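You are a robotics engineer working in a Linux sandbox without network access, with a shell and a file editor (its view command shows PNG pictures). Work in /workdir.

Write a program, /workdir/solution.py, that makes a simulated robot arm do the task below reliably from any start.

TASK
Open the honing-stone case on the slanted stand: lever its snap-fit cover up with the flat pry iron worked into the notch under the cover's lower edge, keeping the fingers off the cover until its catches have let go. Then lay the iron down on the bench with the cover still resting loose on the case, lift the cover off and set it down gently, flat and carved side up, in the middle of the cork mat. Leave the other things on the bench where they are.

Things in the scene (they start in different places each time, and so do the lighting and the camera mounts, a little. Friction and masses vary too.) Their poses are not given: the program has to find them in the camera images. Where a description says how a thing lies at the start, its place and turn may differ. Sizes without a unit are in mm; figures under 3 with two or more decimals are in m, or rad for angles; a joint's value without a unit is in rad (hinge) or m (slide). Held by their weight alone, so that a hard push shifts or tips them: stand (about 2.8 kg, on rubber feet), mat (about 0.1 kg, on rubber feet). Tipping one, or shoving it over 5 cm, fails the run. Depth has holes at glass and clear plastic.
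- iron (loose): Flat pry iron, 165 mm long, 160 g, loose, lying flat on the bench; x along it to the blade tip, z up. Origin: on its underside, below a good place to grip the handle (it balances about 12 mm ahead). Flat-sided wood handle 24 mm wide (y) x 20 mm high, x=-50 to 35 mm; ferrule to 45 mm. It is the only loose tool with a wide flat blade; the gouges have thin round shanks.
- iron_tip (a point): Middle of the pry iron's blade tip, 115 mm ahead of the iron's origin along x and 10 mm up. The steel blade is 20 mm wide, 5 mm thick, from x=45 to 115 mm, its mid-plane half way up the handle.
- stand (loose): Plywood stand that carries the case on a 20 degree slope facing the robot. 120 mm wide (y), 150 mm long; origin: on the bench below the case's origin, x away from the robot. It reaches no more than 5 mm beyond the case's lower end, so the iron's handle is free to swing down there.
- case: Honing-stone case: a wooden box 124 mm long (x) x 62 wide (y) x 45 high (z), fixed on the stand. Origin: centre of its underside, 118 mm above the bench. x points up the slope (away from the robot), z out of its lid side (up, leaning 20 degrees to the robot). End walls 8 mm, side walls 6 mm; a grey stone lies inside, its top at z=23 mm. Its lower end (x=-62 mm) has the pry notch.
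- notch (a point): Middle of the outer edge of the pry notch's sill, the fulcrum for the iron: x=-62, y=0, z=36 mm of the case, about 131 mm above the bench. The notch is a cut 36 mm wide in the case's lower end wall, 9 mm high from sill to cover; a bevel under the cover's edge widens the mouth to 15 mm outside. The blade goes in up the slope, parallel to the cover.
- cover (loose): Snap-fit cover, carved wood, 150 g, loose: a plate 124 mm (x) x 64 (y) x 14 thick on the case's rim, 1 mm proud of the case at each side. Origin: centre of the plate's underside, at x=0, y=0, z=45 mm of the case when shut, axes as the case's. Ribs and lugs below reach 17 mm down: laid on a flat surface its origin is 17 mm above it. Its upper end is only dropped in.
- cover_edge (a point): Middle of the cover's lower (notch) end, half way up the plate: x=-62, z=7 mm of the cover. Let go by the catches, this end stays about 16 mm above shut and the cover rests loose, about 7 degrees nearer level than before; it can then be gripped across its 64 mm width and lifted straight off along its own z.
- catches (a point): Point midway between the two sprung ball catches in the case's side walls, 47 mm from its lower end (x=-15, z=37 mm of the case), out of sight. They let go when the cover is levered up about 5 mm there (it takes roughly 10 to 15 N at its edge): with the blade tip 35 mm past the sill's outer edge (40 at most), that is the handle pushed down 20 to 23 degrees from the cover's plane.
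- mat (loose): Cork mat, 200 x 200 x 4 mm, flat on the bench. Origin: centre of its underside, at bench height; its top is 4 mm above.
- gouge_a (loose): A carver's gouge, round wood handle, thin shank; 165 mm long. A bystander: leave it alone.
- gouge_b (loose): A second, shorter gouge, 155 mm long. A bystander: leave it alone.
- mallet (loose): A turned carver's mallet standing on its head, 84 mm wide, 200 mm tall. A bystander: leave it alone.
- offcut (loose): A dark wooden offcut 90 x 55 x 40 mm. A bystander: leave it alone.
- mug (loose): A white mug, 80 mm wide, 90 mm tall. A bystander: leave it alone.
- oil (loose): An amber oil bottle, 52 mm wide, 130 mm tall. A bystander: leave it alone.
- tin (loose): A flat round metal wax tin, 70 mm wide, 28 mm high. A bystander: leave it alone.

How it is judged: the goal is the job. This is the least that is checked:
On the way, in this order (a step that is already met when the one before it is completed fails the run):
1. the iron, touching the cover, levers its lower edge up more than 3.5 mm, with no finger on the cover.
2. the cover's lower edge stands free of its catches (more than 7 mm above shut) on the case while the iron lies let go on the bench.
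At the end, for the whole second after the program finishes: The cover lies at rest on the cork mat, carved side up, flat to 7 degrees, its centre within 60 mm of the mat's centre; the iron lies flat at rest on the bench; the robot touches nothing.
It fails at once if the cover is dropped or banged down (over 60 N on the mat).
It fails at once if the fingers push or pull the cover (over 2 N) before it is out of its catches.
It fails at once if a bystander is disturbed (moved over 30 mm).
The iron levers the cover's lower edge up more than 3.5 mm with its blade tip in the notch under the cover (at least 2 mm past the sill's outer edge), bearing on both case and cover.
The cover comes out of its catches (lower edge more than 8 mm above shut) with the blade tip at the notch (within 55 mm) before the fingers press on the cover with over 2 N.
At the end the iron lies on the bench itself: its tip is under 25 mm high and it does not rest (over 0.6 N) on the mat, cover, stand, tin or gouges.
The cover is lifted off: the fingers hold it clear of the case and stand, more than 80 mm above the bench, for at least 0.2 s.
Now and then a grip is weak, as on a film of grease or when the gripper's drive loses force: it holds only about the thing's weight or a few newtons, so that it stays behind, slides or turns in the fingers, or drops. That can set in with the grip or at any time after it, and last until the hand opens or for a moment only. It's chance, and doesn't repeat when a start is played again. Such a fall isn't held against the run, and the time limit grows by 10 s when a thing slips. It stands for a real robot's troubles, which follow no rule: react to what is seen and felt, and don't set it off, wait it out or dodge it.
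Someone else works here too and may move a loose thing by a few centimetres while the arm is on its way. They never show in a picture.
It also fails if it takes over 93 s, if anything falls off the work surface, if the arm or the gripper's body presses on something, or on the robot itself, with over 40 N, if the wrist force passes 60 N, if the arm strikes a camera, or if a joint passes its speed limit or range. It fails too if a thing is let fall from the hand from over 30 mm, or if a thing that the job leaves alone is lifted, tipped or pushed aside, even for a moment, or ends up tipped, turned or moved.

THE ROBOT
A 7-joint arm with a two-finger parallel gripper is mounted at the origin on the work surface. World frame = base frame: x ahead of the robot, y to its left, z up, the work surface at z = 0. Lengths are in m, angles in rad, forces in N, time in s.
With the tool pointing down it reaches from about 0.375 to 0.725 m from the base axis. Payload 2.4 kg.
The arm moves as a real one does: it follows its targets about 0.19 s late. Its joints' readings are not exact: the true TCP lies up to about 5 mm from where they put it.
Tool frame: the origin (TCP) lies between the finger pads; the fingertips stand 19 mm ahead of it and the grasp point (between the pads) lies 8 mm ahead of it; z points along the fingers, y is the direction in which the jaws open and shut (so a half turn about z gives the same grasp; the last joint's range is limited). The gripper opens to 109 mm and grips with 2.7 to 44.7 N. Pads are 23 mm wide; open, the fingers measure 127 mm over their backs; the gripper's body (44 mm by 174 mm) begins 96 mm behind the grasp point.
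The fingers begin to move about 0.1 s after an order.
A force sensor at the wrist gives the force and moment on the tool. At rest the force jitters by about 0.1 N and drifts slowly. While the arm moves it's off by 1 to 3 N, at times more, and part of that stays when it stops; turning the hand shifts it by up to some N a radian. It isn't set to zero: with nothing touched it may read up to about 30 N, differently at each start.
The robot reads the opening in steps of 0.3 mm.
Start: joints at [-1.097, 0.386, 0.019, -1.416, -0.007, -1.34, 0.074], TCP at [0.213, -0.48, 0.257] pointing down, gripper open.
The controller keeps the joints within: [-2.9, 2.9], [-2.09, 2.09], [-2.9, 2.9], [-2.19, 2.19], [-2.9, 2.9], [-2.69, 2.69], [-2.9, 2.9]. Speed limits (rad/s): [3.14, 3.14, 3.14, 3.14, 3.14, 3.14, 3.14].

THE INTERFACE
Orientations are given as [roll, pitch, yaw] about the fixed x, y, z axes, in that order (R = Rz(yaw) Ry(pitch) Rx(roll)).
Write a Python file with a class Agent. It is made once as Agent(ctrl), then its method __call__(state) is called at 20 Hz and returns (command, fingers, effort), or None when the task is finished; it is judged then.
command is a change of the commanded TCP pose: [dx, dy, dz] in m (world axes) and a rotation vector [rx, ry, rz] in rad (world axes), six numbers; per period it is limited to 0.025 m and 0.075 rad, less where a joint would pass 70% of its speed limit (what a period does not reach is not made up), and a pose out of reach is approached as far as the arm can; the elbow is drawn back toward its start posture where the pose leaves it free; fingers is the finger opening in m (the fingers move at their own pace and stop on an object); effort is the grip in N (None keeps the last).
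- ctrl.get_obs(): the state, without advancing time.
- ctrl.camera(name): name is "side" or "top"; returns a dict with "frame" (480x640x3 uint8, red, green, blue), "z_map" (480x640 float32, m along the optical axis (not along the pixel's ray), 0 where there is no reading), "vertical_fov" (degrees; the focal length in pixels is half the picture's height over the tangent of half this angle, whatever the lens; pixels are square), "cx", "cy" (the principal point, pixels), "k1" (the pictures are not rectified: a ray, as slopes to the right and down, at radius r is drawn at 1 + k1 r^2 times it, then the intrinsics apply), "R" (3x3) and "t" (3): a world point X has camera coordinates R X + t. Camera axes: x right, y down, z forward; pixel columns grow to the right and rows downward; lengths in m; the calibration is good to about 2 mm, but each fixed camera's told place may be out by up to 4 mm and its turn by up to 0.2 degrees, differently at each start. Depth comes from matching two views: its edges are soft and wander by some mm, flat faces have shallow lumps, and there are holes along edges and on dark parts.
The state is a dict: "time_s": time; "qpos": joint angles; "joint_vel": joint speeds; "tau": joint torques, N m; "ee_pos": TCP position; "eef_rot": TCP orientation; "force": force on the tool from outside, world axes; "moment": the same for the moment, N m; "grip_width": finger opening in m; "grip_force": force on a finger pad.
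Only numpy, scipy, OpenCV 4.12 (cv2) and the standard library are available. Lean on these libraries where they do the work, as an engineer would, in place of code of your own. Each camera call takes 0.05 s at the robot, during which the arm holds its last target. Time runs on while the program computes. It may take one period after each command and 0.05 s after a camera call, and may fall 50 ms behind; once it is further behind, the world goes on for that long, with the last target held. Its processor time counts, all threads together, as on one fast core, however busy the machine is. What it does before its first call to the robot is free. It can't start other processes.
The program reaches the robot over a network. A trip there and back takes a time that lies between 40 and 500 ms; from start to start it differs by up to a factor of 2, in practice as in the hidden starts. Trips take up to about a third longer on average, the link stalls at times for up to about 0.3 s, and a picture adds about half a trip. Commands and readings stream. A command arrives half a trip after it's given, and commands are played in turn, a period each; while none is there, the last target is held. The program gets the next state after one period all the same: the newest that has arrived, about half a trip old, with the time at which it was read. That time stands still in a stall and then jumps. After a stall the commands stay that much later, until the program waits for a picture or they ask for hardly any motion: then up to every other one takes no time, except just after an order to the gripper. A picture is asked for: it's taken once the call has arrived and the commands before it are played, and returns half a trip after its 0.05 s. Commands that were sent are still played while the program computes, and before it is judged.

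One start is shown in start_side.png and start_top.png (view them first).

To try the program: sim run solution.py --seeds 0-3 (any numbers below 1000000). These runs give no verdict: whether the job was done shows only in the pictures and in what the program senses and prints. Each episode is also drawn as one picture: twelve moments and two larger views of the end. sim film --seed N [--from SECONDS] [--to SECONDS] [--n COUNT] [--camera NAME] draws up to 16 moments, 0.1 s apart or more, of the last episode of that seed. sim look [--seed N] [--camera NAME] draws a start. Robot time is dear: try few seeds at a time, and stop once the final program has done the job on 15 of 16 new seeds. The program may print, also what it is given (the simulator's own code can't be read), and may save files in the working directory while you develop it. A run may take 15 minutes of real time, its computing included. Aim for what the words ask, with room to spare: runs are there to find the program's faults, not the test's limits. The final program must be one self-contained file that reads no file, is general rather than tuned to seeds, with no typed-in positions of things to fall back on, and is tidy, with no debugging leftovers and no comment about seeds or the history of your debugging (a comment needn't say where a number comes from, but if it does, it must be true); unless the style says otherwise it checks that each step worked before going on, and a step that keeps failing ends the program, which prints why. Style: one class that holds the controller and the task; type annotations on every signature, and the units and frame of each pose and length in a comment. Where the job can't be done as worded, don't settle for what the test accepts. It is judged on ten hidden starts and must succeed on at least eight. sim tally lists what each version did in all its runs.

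View /workdir/start_side.png

View /workdir/start_top.png

```bash
cd /workdir; ls -la; sim --help; sim run --help; sim look --help; sim film --help; nproc; python3 -V
```

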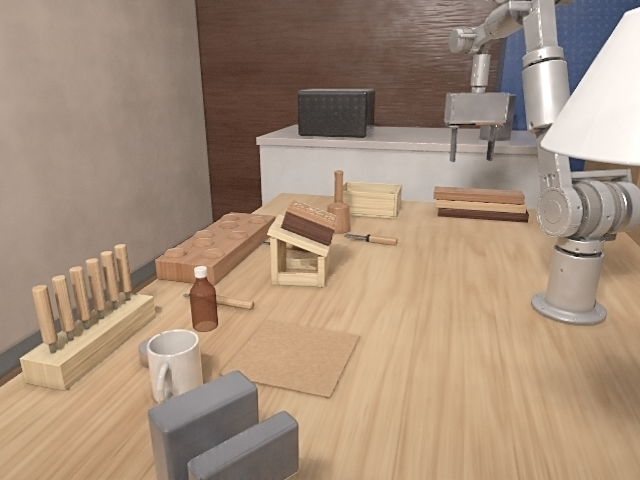

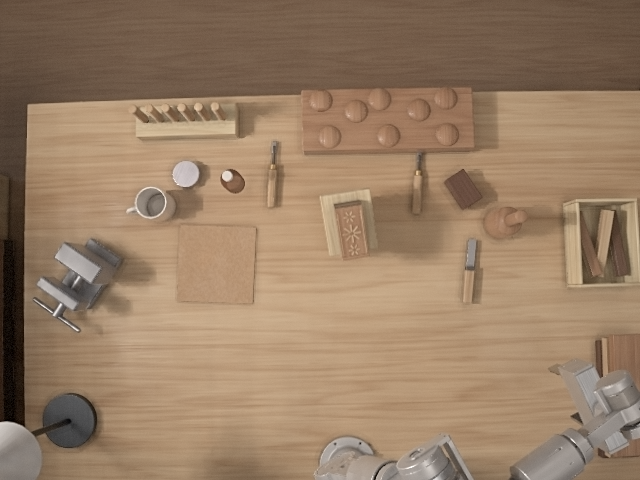

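```text
total 744
drwxr-xr-x  3 agent agent   4096 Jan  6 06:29 .
drwxr-xr-x 23 root  root    4096 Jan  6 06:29 ..
drwxr-xr-x  2 agent agent   4096 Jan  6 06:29 pics
-rw-r--r--  1 agent agent 380418 Jan  1  1970 start_side.png
-rw-r--r--  1 agent agent 366425 Jan  1  1970 start_top.png
usage: sim [-h] {run,look,film,tally} ...

positional arguments:
  {run,look,film,tally}

options:
  -h, --help            show this help message and exit
usage: sim run [-h] [--seeds SEEDS] [--film] program

positional arguments:
  program

options:
  -h, --help     show this help message and exit
  --seeds SEEDS
  --film
usage: sim look [-h] [--seed SEED] [--camera CAMERA]

options:
  -h, --help       show this help message and exit
  --seed SEED
  --camera CAMERA
usage: sim film [-h] [--seed SEED] [--from START] [--to STOP] [--n N]
                [--camera CAMERA]

options:
  -h, --help       show this help message and exit
  --seed SEED
  --from START
  --to STOP
  --n N
  --camera CAMERA
4
Python 3.13.15
```

```bash
cd /workdir; for s in 1 2 3; do sim look --seed $s --camera top; done; ls pics; python3 -c "import cv2,scipy,numpy;print(cv2.__version__,scipy.__version__,numpy.__version__)"; python3 -c "import matplotlib"; sim tally
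```

```bash
cd /workdir; mkdir -p data; cat > cap.py <<'E'
import numpy as np, pickle, time, os
class Agent:
    def __init__(s, ctrl):
        s.c=ctrl
    def __call__(s, st):
        d={'st':st}
        for n in ('top','side','top','side'):
            d.setdefault(n,[]).append(s.c.camera(n))
            print(n, s.c.get_obs()['time_s'])
        k=len(os.listdir('/workdir/data'))
        pickle.dump(d,open('/workdir/data/c%d_%d.pkl'%(k,int(time.time()*1000)%100000),'wb'))
        print(st); 
        for n in ('top','side'): print({a:b for a,b in d[n][0].items() if a not in('frame','z_map')})
        return None
E
sim run cap.py --seeds 0-5; ls data pics
```

```text
picture: /workdir/pics/look_1.png
picture: /workdir/pics/look_2.png
picture: /workdir/pics/look_3.png
look_1.png
look_2.png
look_3.png
4.12.0 1.16.1 2.3.5
no runs yet
Traceback (most recent call last):
  File "<string>", line 1, in <module>
    import matplotlib
ModuleNotFoundError: No module named 'matplotlib'
```

```text
seed 0: ran (1.92 s)
  peaks (forces smoothed over 0.04 s; joint_speed as a share of its limit): {'wrist_N': 0.08, 'joint_speed': 0.0}
  printed:
    top 0.1167
    side 0.2583
    top 0.4417
    side 0.6
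    {'time_s': 0.0, 'qpos': array([-1.09890659,  0.388243  ,  0.02204913, -1.41924331, -0.00474677,
           -1.33789768,  0.07545362]), 'joint_vel': array([-0.00092372, -0.00049653, -0.0007969 ,  0.00033683,  0.00062718,
            0.001996  ,  0.00027352]), 'tau': array([ -0.12425875, -19.41263679,  -1.02679567,   8.43750719,
            -0.36227463,  -0.089062  ,   0.04857772]), 'ee_pos': array([ 0.21439766, -0.47875275,  0.25493285]), 'eef_rot': array([-3.13815025,  0.00397021, -1.1528252 ]), 'force': array([  5.22629378,   9.88502091, -16.54720833]), 'moment': array([ 0.30789885, -0.02051684,  0.08305212]), 'grip_force': 0.0, 'grip_width': 0.10888500000000001}
    {'vertical_fov': 42.003640110329634, 'cx': 329.2650840421205, 'cy': 238.03964592216633, 'k1': -0.09628264698389602, 'R': array([[-0.00592711, -0.99998153,  0.00134545],
           [-0.99612465,  0.00578617, -0.08776223],
           [ 0.08775283, -0.00186041, -0.99614054]]), 't': array([0.00765916, 0.59128745, 1.54285414])}
    {'vertical_fov': 53.34756519833669, 'cx': 314.79842588071693, 'cy': 238.5695244792284, 'k1': 0.016667188954601755, 'R': array([[-0.95633629, -0.2917803 ,  0.01688642],
           [-0.10986634,  0.30535526, -0.94587925],
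           [ 0.27083258, -0.9064339 , -0.32407915]]), 't': array([0.56021576, 0.17060406, 1.03368096])}
seed 1: ran (1.82 s)
  peaks (forces smoothed over 0.04 s; joint_speed as a share of its limit): {'wrist_N': 0.08, 'joint_speed': 0.0}
  printed:
    top 0.1
    side 0.225
    top 0.3667
    side 0.5
    {'time_s': 0.0, 'qpos': array([-1.0988702 ,  0.38827636,  0.02199837, -1.41927954, -0.00473649,
           -1.33780141,  0.07538168]), 'joint_vel': array([-0.00076814, -0.00010143,  0.00123288,  0.0012572 ,  0.00076072,
            0.00118845,  0.00057832]), 'tau': array([ -0.11829713, -19.3682767 ,  -1.00547016,   8.49031292,
            -0.32275922,  -0.07202462,   0.04788316]), 'ee_pos': array([ 0.21440272, -0.47876556,  0.25490415]), 'eef_rot': array([-3.13815642,  0.00394313, -1.15276633]), 'force': array([ 1.42786258, -9.53769663, -4.26999776]), 'moment': array([ 0.02386843, -0.00676995,  0.00599347]), 'grip_force': 0.0, 'grip_width': 0.10888500000000001}
    {'vertical_fov': 42.003640110329634, 'cx': 329.2650840421205, 'cy': 238.03964592216633, 'k1': -0.09628264698389602, 'R': array([[-2.01852397e-02, -9.99793521e-01, -2.33924619e-03],
           [-9.95290435e-01,  2.03160964e-02, -9.47850476e-02],
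           [ 9.48130008e-02,  4.14970462e-04, -9.95495014e-01]]), 't': array([0.02954532, 0.58894895, 1.56257606])}
    {'vertical_fov': 53.34756519833669, 'cx': 314.79842588071693, 'cy': 238.5695244792284, 'k1': 0.016667188954601755, 'R': array([[-0.96107   , -0.27542961, -0.02197695],
           [-0.0720737 ,  0.32668432, -0.94238142],
           [ 0.26673927, -0.90411055, -0.33381773]]), 't': array([0.56714265, 0.14474223, 1.05511709])}
seed 2: ran (1.98 s)
  peaks (forces smoothed over 0.04 s; joint_speed as a share of its limit): {'wrist_N': 0.08, 'joint_speed': 0.0}
  printed:
    top 0.2167
    side 0.375
    top 0.5083
    side 0.6583
    {'time_s': 0.0, 'qpos': array([-1.0988212 ,  0.3882776 ,  0.02202178, -1.4192467 , -0.00477609,
           -1.33777221,  0.07540593]), 'joint_vel': array([ 0.00080338,  0.00032305,  0.00072177, -0.00043878,  0.00062939,
            0.0006456 ,  0.00024946]), 'tau': array([-1.25059024e-01, -1.94089942e+01, -1.07176983e+00,  8.43702333e+00,
           -3.50121708e-01, -8.60513469e-02,  5.95263929e-04]), 'ee_pos': array([ 0.21443686, -0.47877784,  0.25491533]), 'eef_rot': array([-3.13818148,  0.00388013, -1.15271113]), 'force': array([ -0.39218618,  -3.54071319, -14.23071013]), 'moment': array([ 0.09820621, -0.20580927,  0.0471306 ]), 'grip_force': 0.0, 'grip_width': 0.10888500000000001}
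    {'vertical_fov': 42.003640110329634, 'cx': 329.2650840421205, 'cy': 238.03964592216633, 'k1': -0.09628264698389602, 'R': array([[ 0.01491226, -0.99967097,  0.02087058],
           [-0.9956905 , -0.01675715, -0.09121198],
           [ 0.0915317 , -0.01942046, -0.99561277]]), 't': array([-0.00555477,  0.59420921,  1.56706439])}
    {'vertical_fov': 53.34756519833669, 'cx': 314.79842588071693, 'cy': 238.5695244792284, 'k1': 0.016667188954601755, 'R': array([[-0.95535745, -0.2954125 ,  0.00485815],
           [-0.10599032,  0.32732907, -0.93894714],
           [ 0.27578651, -0.89754506, -0.34402714]]), 't': array([0.56997418, 0.17039017, 1.0617413 ])}
seed 3: ran (1.84 s)
  peaks (forces smoothed over 0.04 s; joint_speed as a share of its limit): {'wrist_N': 0.08, 'joint_speed': 0.0}
  printed:
    top 0.1
    side 0.2583
    top 0.3833
    side 0.5167
    {'time_s': 0.0, 'qpos': array([-1.09885651,  0.38827105,  0.02198543, -1.41925084, -0.0046875 ,
           -1.33782059,  0.07541741]), 'joint_vel': array([ 0.00024804,  0.00053303, -0.00012575, -0.00019108,  0.00011395,
           -0.00026644,  0.00011072]), 'tau': array([ -0.08002197, -19.39005094,  -1.04860991,   8.39651135,
            -0.35127499,  -0.06030364,   0.0571413 ]), 'ee_pos': array([ 0.21441896, -0.47876156,  0.25491563]), 'eef_rot': array([-3.13811299,  0.00393182, -1.15281184]), 'force': array([4.70044949, 0.06578293, 0.6043672 ]), 'moment': array([-0.00636326, -0.06474388,  0.03252396]), 'grip_force': 0.0, 'grip_width': 0.10888500000000001}
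    {'vertical_fov': 42.003640110329634, 'cx': 329.2650840421205, 'cy': 238.03964592216633, 'k1': -0.09628264698389602, 'R': array([[ 0.0233104 , -0.99970634, -0.00662209],
           [-0.99740045, -0.02280385, -0.0683544 ],
           [ 0.06818331,  0.00819824, -0.99763913]]), 't': array([0.01785052, 0.57121587, 1.58040432])}
    {'vertical_fov': 53.34756519833669, 'cx': 314.79842588071693, 'cy': 238.5695244792284, 'k1': 0.016667188954601755, 'R': array([[-0.95816147, -0.28605777,  0.00987641],
           [-0.09547101,  0.28687373, -0.95319922],
           [ 0.26983676, -0.91426168, -0.30218158]]), 't': array([0.54485367, 0.1811129 , 1.05698683])}
seed 4: ran (1.77 s)
  peaks (forces smoothed over 0.04 s; joint_speed as a share of its limit): {'wrist_N': 0.08, 'joint_speed': 0.0}
  printed:
    top 0.1
    side 0.225
    top 0.3167
    side 0.4583
    {'time_s': 0.0, 'qpos': array([-1.09886162,  0.38827789,  0.0220115 , -1.41922165, -0.0047289 ,
           -1.33782307,  0.07533843]), 'joint_vel': array([-0.00016742, -0.00052836, -0.00040422,  0.00058774,  0.00052199,
            0.00016778,  0.00010796]), 'tau': array([-1.09139634e-01, -1.94448951e+01, -1.06482053e+00,  8.44515845e+00,
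           -3.71454946e-01, -2.76521870e-02, -1.01509631e-02]), 'ee_pos': array([ 0.21442253, -0.47877527,  0.25492263]), 'eef_rot': array([-3.13814134,  0.00390921, -1.15270447]), 'force': array([-11.79439702,  -1.06349423,  -3.52334797]), 'moment': array([-0.04443929,  0.31680721,  0.09278494]), 'grip_force': 0.0, 'grip_width': 0.10888500000000001}
    {'vertical_fov': 42.003640110329634, 'cx': 329.2650840421205, 'cy': 238.03964592216633, 'k1': -0.09628264698389602, 'R': array([[ 0.01335464, -0.99985239, -0.01080945],
           [-0.99515581, -0.01223734, -0.09754572],
           [ 0.09739904,  0.01205978, -0.99517234]]), 't': array([0.01571104, 0.59479136, 1.56505873])}
    {'vertical_fov': 53.34756519833669, 'cx': 314.79842588071693, 'cy': 238.5695244792284, 'k1': 0.016667188954601755, 'R': array([[-0.96670747, -0.25583983,  0.00475864],
           [-0.09219944,  0.33091339, -0.9391462 ],
           [ 0.23869631, -0.9083184 , -0.34348474]]), 't': array([0.54283457, 0.16795119, 1.04931203])}
seed 5: ran (2.09 s)
  peaks (forces smoothed over 0.04 s; joint_speed as a share of its limit): {'wrist_N': 0.08, 'joint_speed': 0.0}
  printed:
    top 0.1
    side 0.4667
    top 0.6083
    side 0.7667
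    {'time_s': 0.0, 'qpos': array([-1.09885376,  0.38823929,  0.02200204, -1.41930635, -0.00472199,
           -1.3378688 ,  0.0753274 ]), 'joint_vel': array([-0.00038165, -0.00099899,  0.00040772,  0.00032024,  0.0005829 ,
           -0.00096093, -0.00050887]), 'tau': array([ -0.09063715, -19.45566937,  -1.0241638 ,   8.37609266,
            -0.37945983,  -0.0970681 ,   0.0666804 ]), 'ee_pos': array([ 0.21440046, -0.4787298 ,  0.25491378]), 'eef_rot': array([-3.13814582,  0.00400102, -1.15269512]), 'force': array([  2.19549186, -11.60255633,  -2.29270868]), 'moment': array([-0.79033667, -0.08348721, -0.31934804]), 'grip_force': 0.0, 'grip_width': 0.10888500000000001}
    {'vertical_fov': 42.003640110329634, 'cx': 329.2650840421205, 'cy': 238.03964592216633, 'k1': -0.09628264698389602, 'R': array([[-0.01484516, -0.9998046 ,  0.01305316],
           [-0.99638656,  0.01370005, -0.08382199],
           [ 0.08362679, -0.01425035, -0.99639525]]), 't': array([0.01513815, 0.57986173, 1.5599934 ])}
    {'vertical_fov': 53.34756519833669, 'cx': 314.79842588071693, 'cy': 238.5695244792284, 'k1': 0.016667188954601755, 'R': array([[-0.95924864, -0.28137533, -0.02588366],
           [-0.06580719,  0.31154774, -0.94794906],
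           [ 0.27479347, -0.90761552, -0.31736827]]), 't': array([0.55892868, 0.16593831, 1.0513035 ])}
6 run
data:
c0_19152.pkl
c1_19382.pkl
c2_19766.pkl
c3_20325.pkl
c4_25158.pkl
c5_25657.pkl

pics:
look_1.png
look_2.png
look_3.png
```

```bash
cd /workdir; cat > v.py <<'E'
import pickle,glob,cv2,numpy as np
fs=sorted(glob.glob('data/c*.pkl'))
D=[pickle.load(open(f,'rb')) for f in fs]
for n in('top','side'):
    im=[d[n][0]['frame'][...,::-1] for d in D]
    cv2.imwrite(f'pics/all_{n}.png',np.vstack([np.hstack(im[:3]),np.hstack(im[3:6])]))
E
python3 v.py
```

View /workdir/pics/all_top.png

View /workdir/pics/all_side.png

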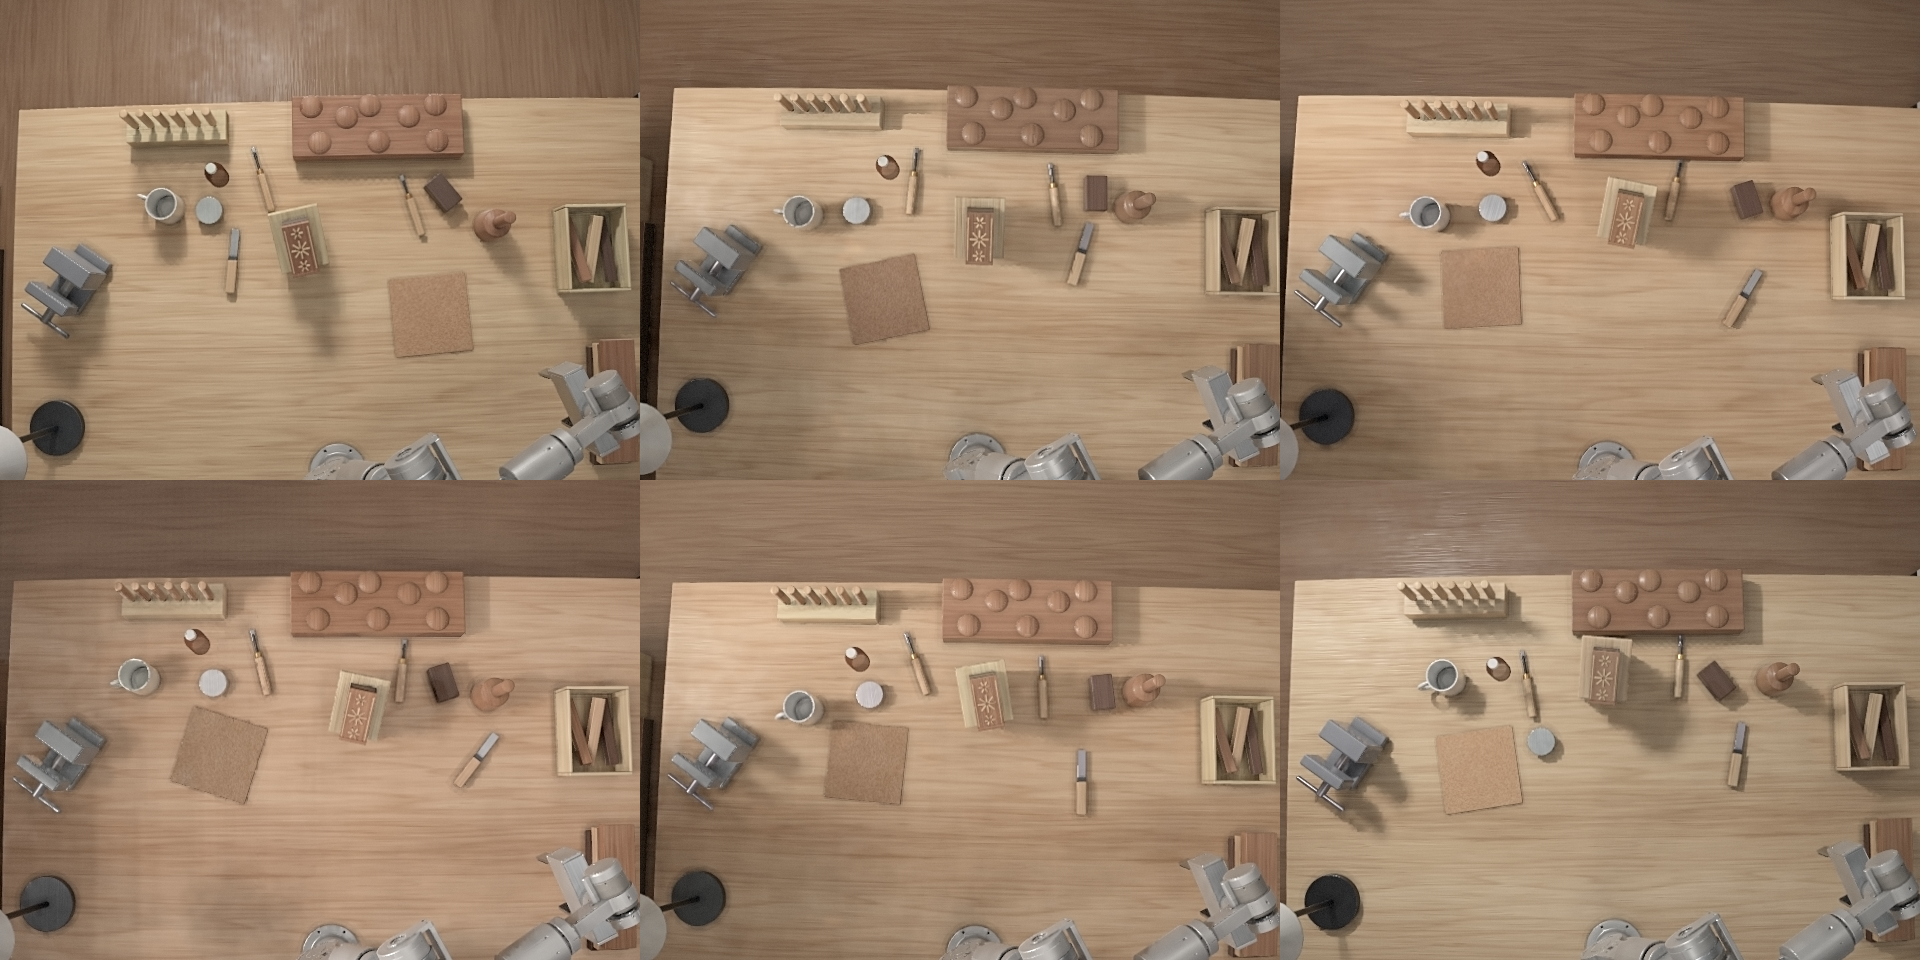

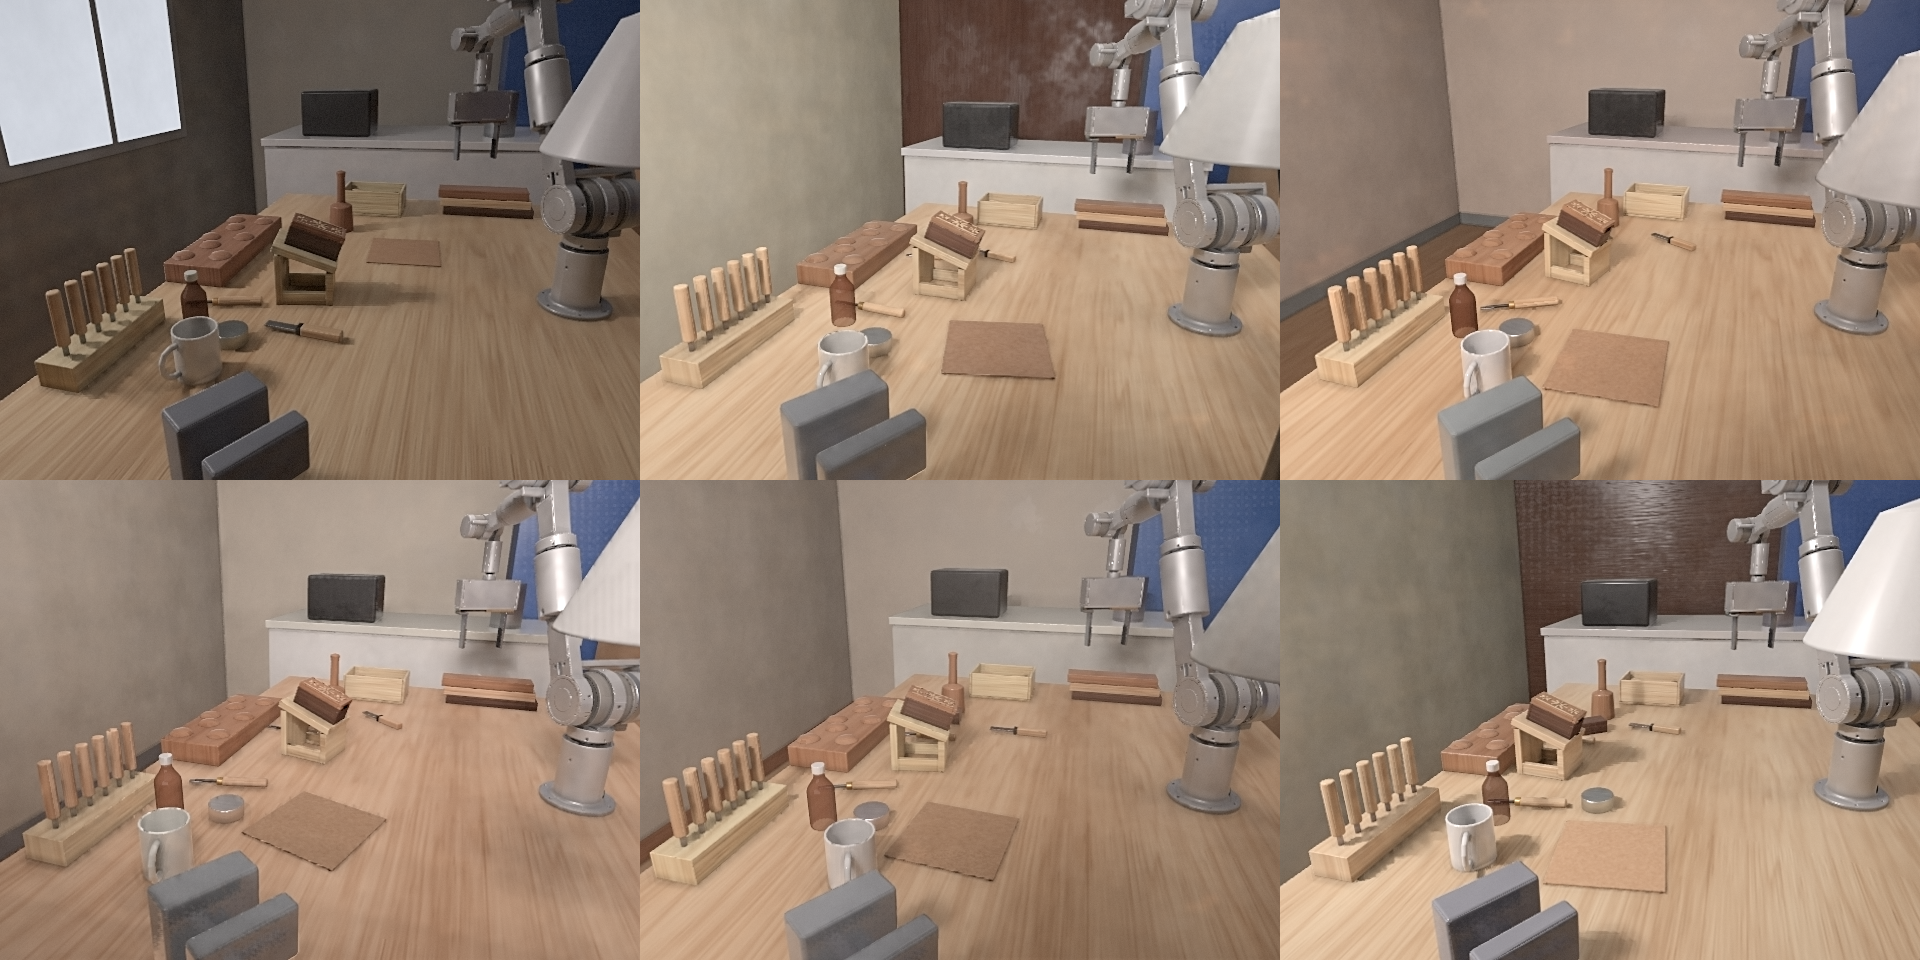

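```bash
cd /workdir; cat > u.py <<'E'
import pickle,glob,cv2,numpy as np
fs=sorted(glob.glob('data/c*.pkl'))
D=[pickle.load(open(f,'rb')) for f in fs]
def foc(c): return 240/np.tan(np.radians(c['vertical_fov'])/2)
def rays(c):
    f=foc(c);v,u=np.mgrid[:480,:640]
    xd=(u-c['cx'])/f;yd=(v-c['cy'])/f;x,y=xd,yd
    for _ in range(8):
        s=1+c['k1']*(x*x+y*y);x,y=xd/s,yd/s
    return np.dstack([x,y,np.ones_like(x)])
def cloud(c):
    P=(rays(c)*c['z_map'][...,None]-c['t'])@c['R'];P[c['z_map']==0]=np.nan
    return P
def proj(c,X):
    p=np.asarray(X)@c['R'].T+c['t'];xy=p[...,:2]/p[...,2:];xy=xy*(1+c['k1']*(xy**2).sum(-1,keepdims=True))
    return xy*foc(c)+[c['cx'],c['cy']]
def cm(z,lo,hi):
    im=cv2.applyColorMap(np.clip(np.nan_to_num((z-lo)/(hi-lo))*255,0,255).astype('u1'),cv2.COLORMAP_TURBO);im[np.isnan(z)]=0;return im
E
cat > v.py <<'E'
from u import *
rows=[]
for d in D[:2]:
    c=d['top'][0];P=cloud(c);P2=cloud(d['top'][1])
    sl=np.s_[130:370,130:530]
    rows.append(np.hstack([cv2.resize(a[sl],None,fx=2,fy=2,interpolation=0) for a in (cm(P[...,2],-.01,.03),cm(P2[...,2],-.01,.03))]))
    print(np.nanmedian(P[300:400,200:500,2]),np.nanstd(P[300:400,200:380,2]),np.nanstd((P-P2)[300:400,200:380,2]), -c['t']@c['R'], -d['side'][0]['t']@d['side'][0]['R'])
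cv2.imwrite('pics/a.png',np.vstack(rows))
rows=[]
for d,(u,v),(us,vs) in zip(D[:3],[(300,245),(340,235),(348,215)],[(315,250),(310,250),(300,235)]):
    c=d['top'][0];P=cloud(c);s=d['side'][0];Q=cloud(s)
    sl=np.s_[v-50:v+50,u-50:u+50];s2=np.s_[vs-50:vs+50,us-50:us+50]
    rows.append(np.hstack([cv2.resize(a,None,fx=4.5,fy=4.5,interpolation=cv2.INTER_CUBIC) for a in (c['frame'][sl][...,::-1],cm(P[sl][...,2],.09,.21),s['frame'][s2][...,::-1],cm(Q[s2][...,1]-np.nanmedian(Q[vs-5:vs+5,us-5:us+5,1]),-.1,.05))]))
cv2.imwrite('pics/b.png',np.vstack(rows))
E
python3 v.py
```

View /workdir/pics/a.png

View /workdir/pics/b.png

```text
7.152523698761922e-05 0.004209132102796873 0.0055146448670157595 [0.43861911 0.01692566 1.61142935] [0.27405473 1.06286535 0.50108325]
0.0024040424836201902 0.004503053151000395 0.005582673197585706 [0.46155766 0.01791466 1.6158365 ] [0.25413492 1.07026565 0.48665743]
```

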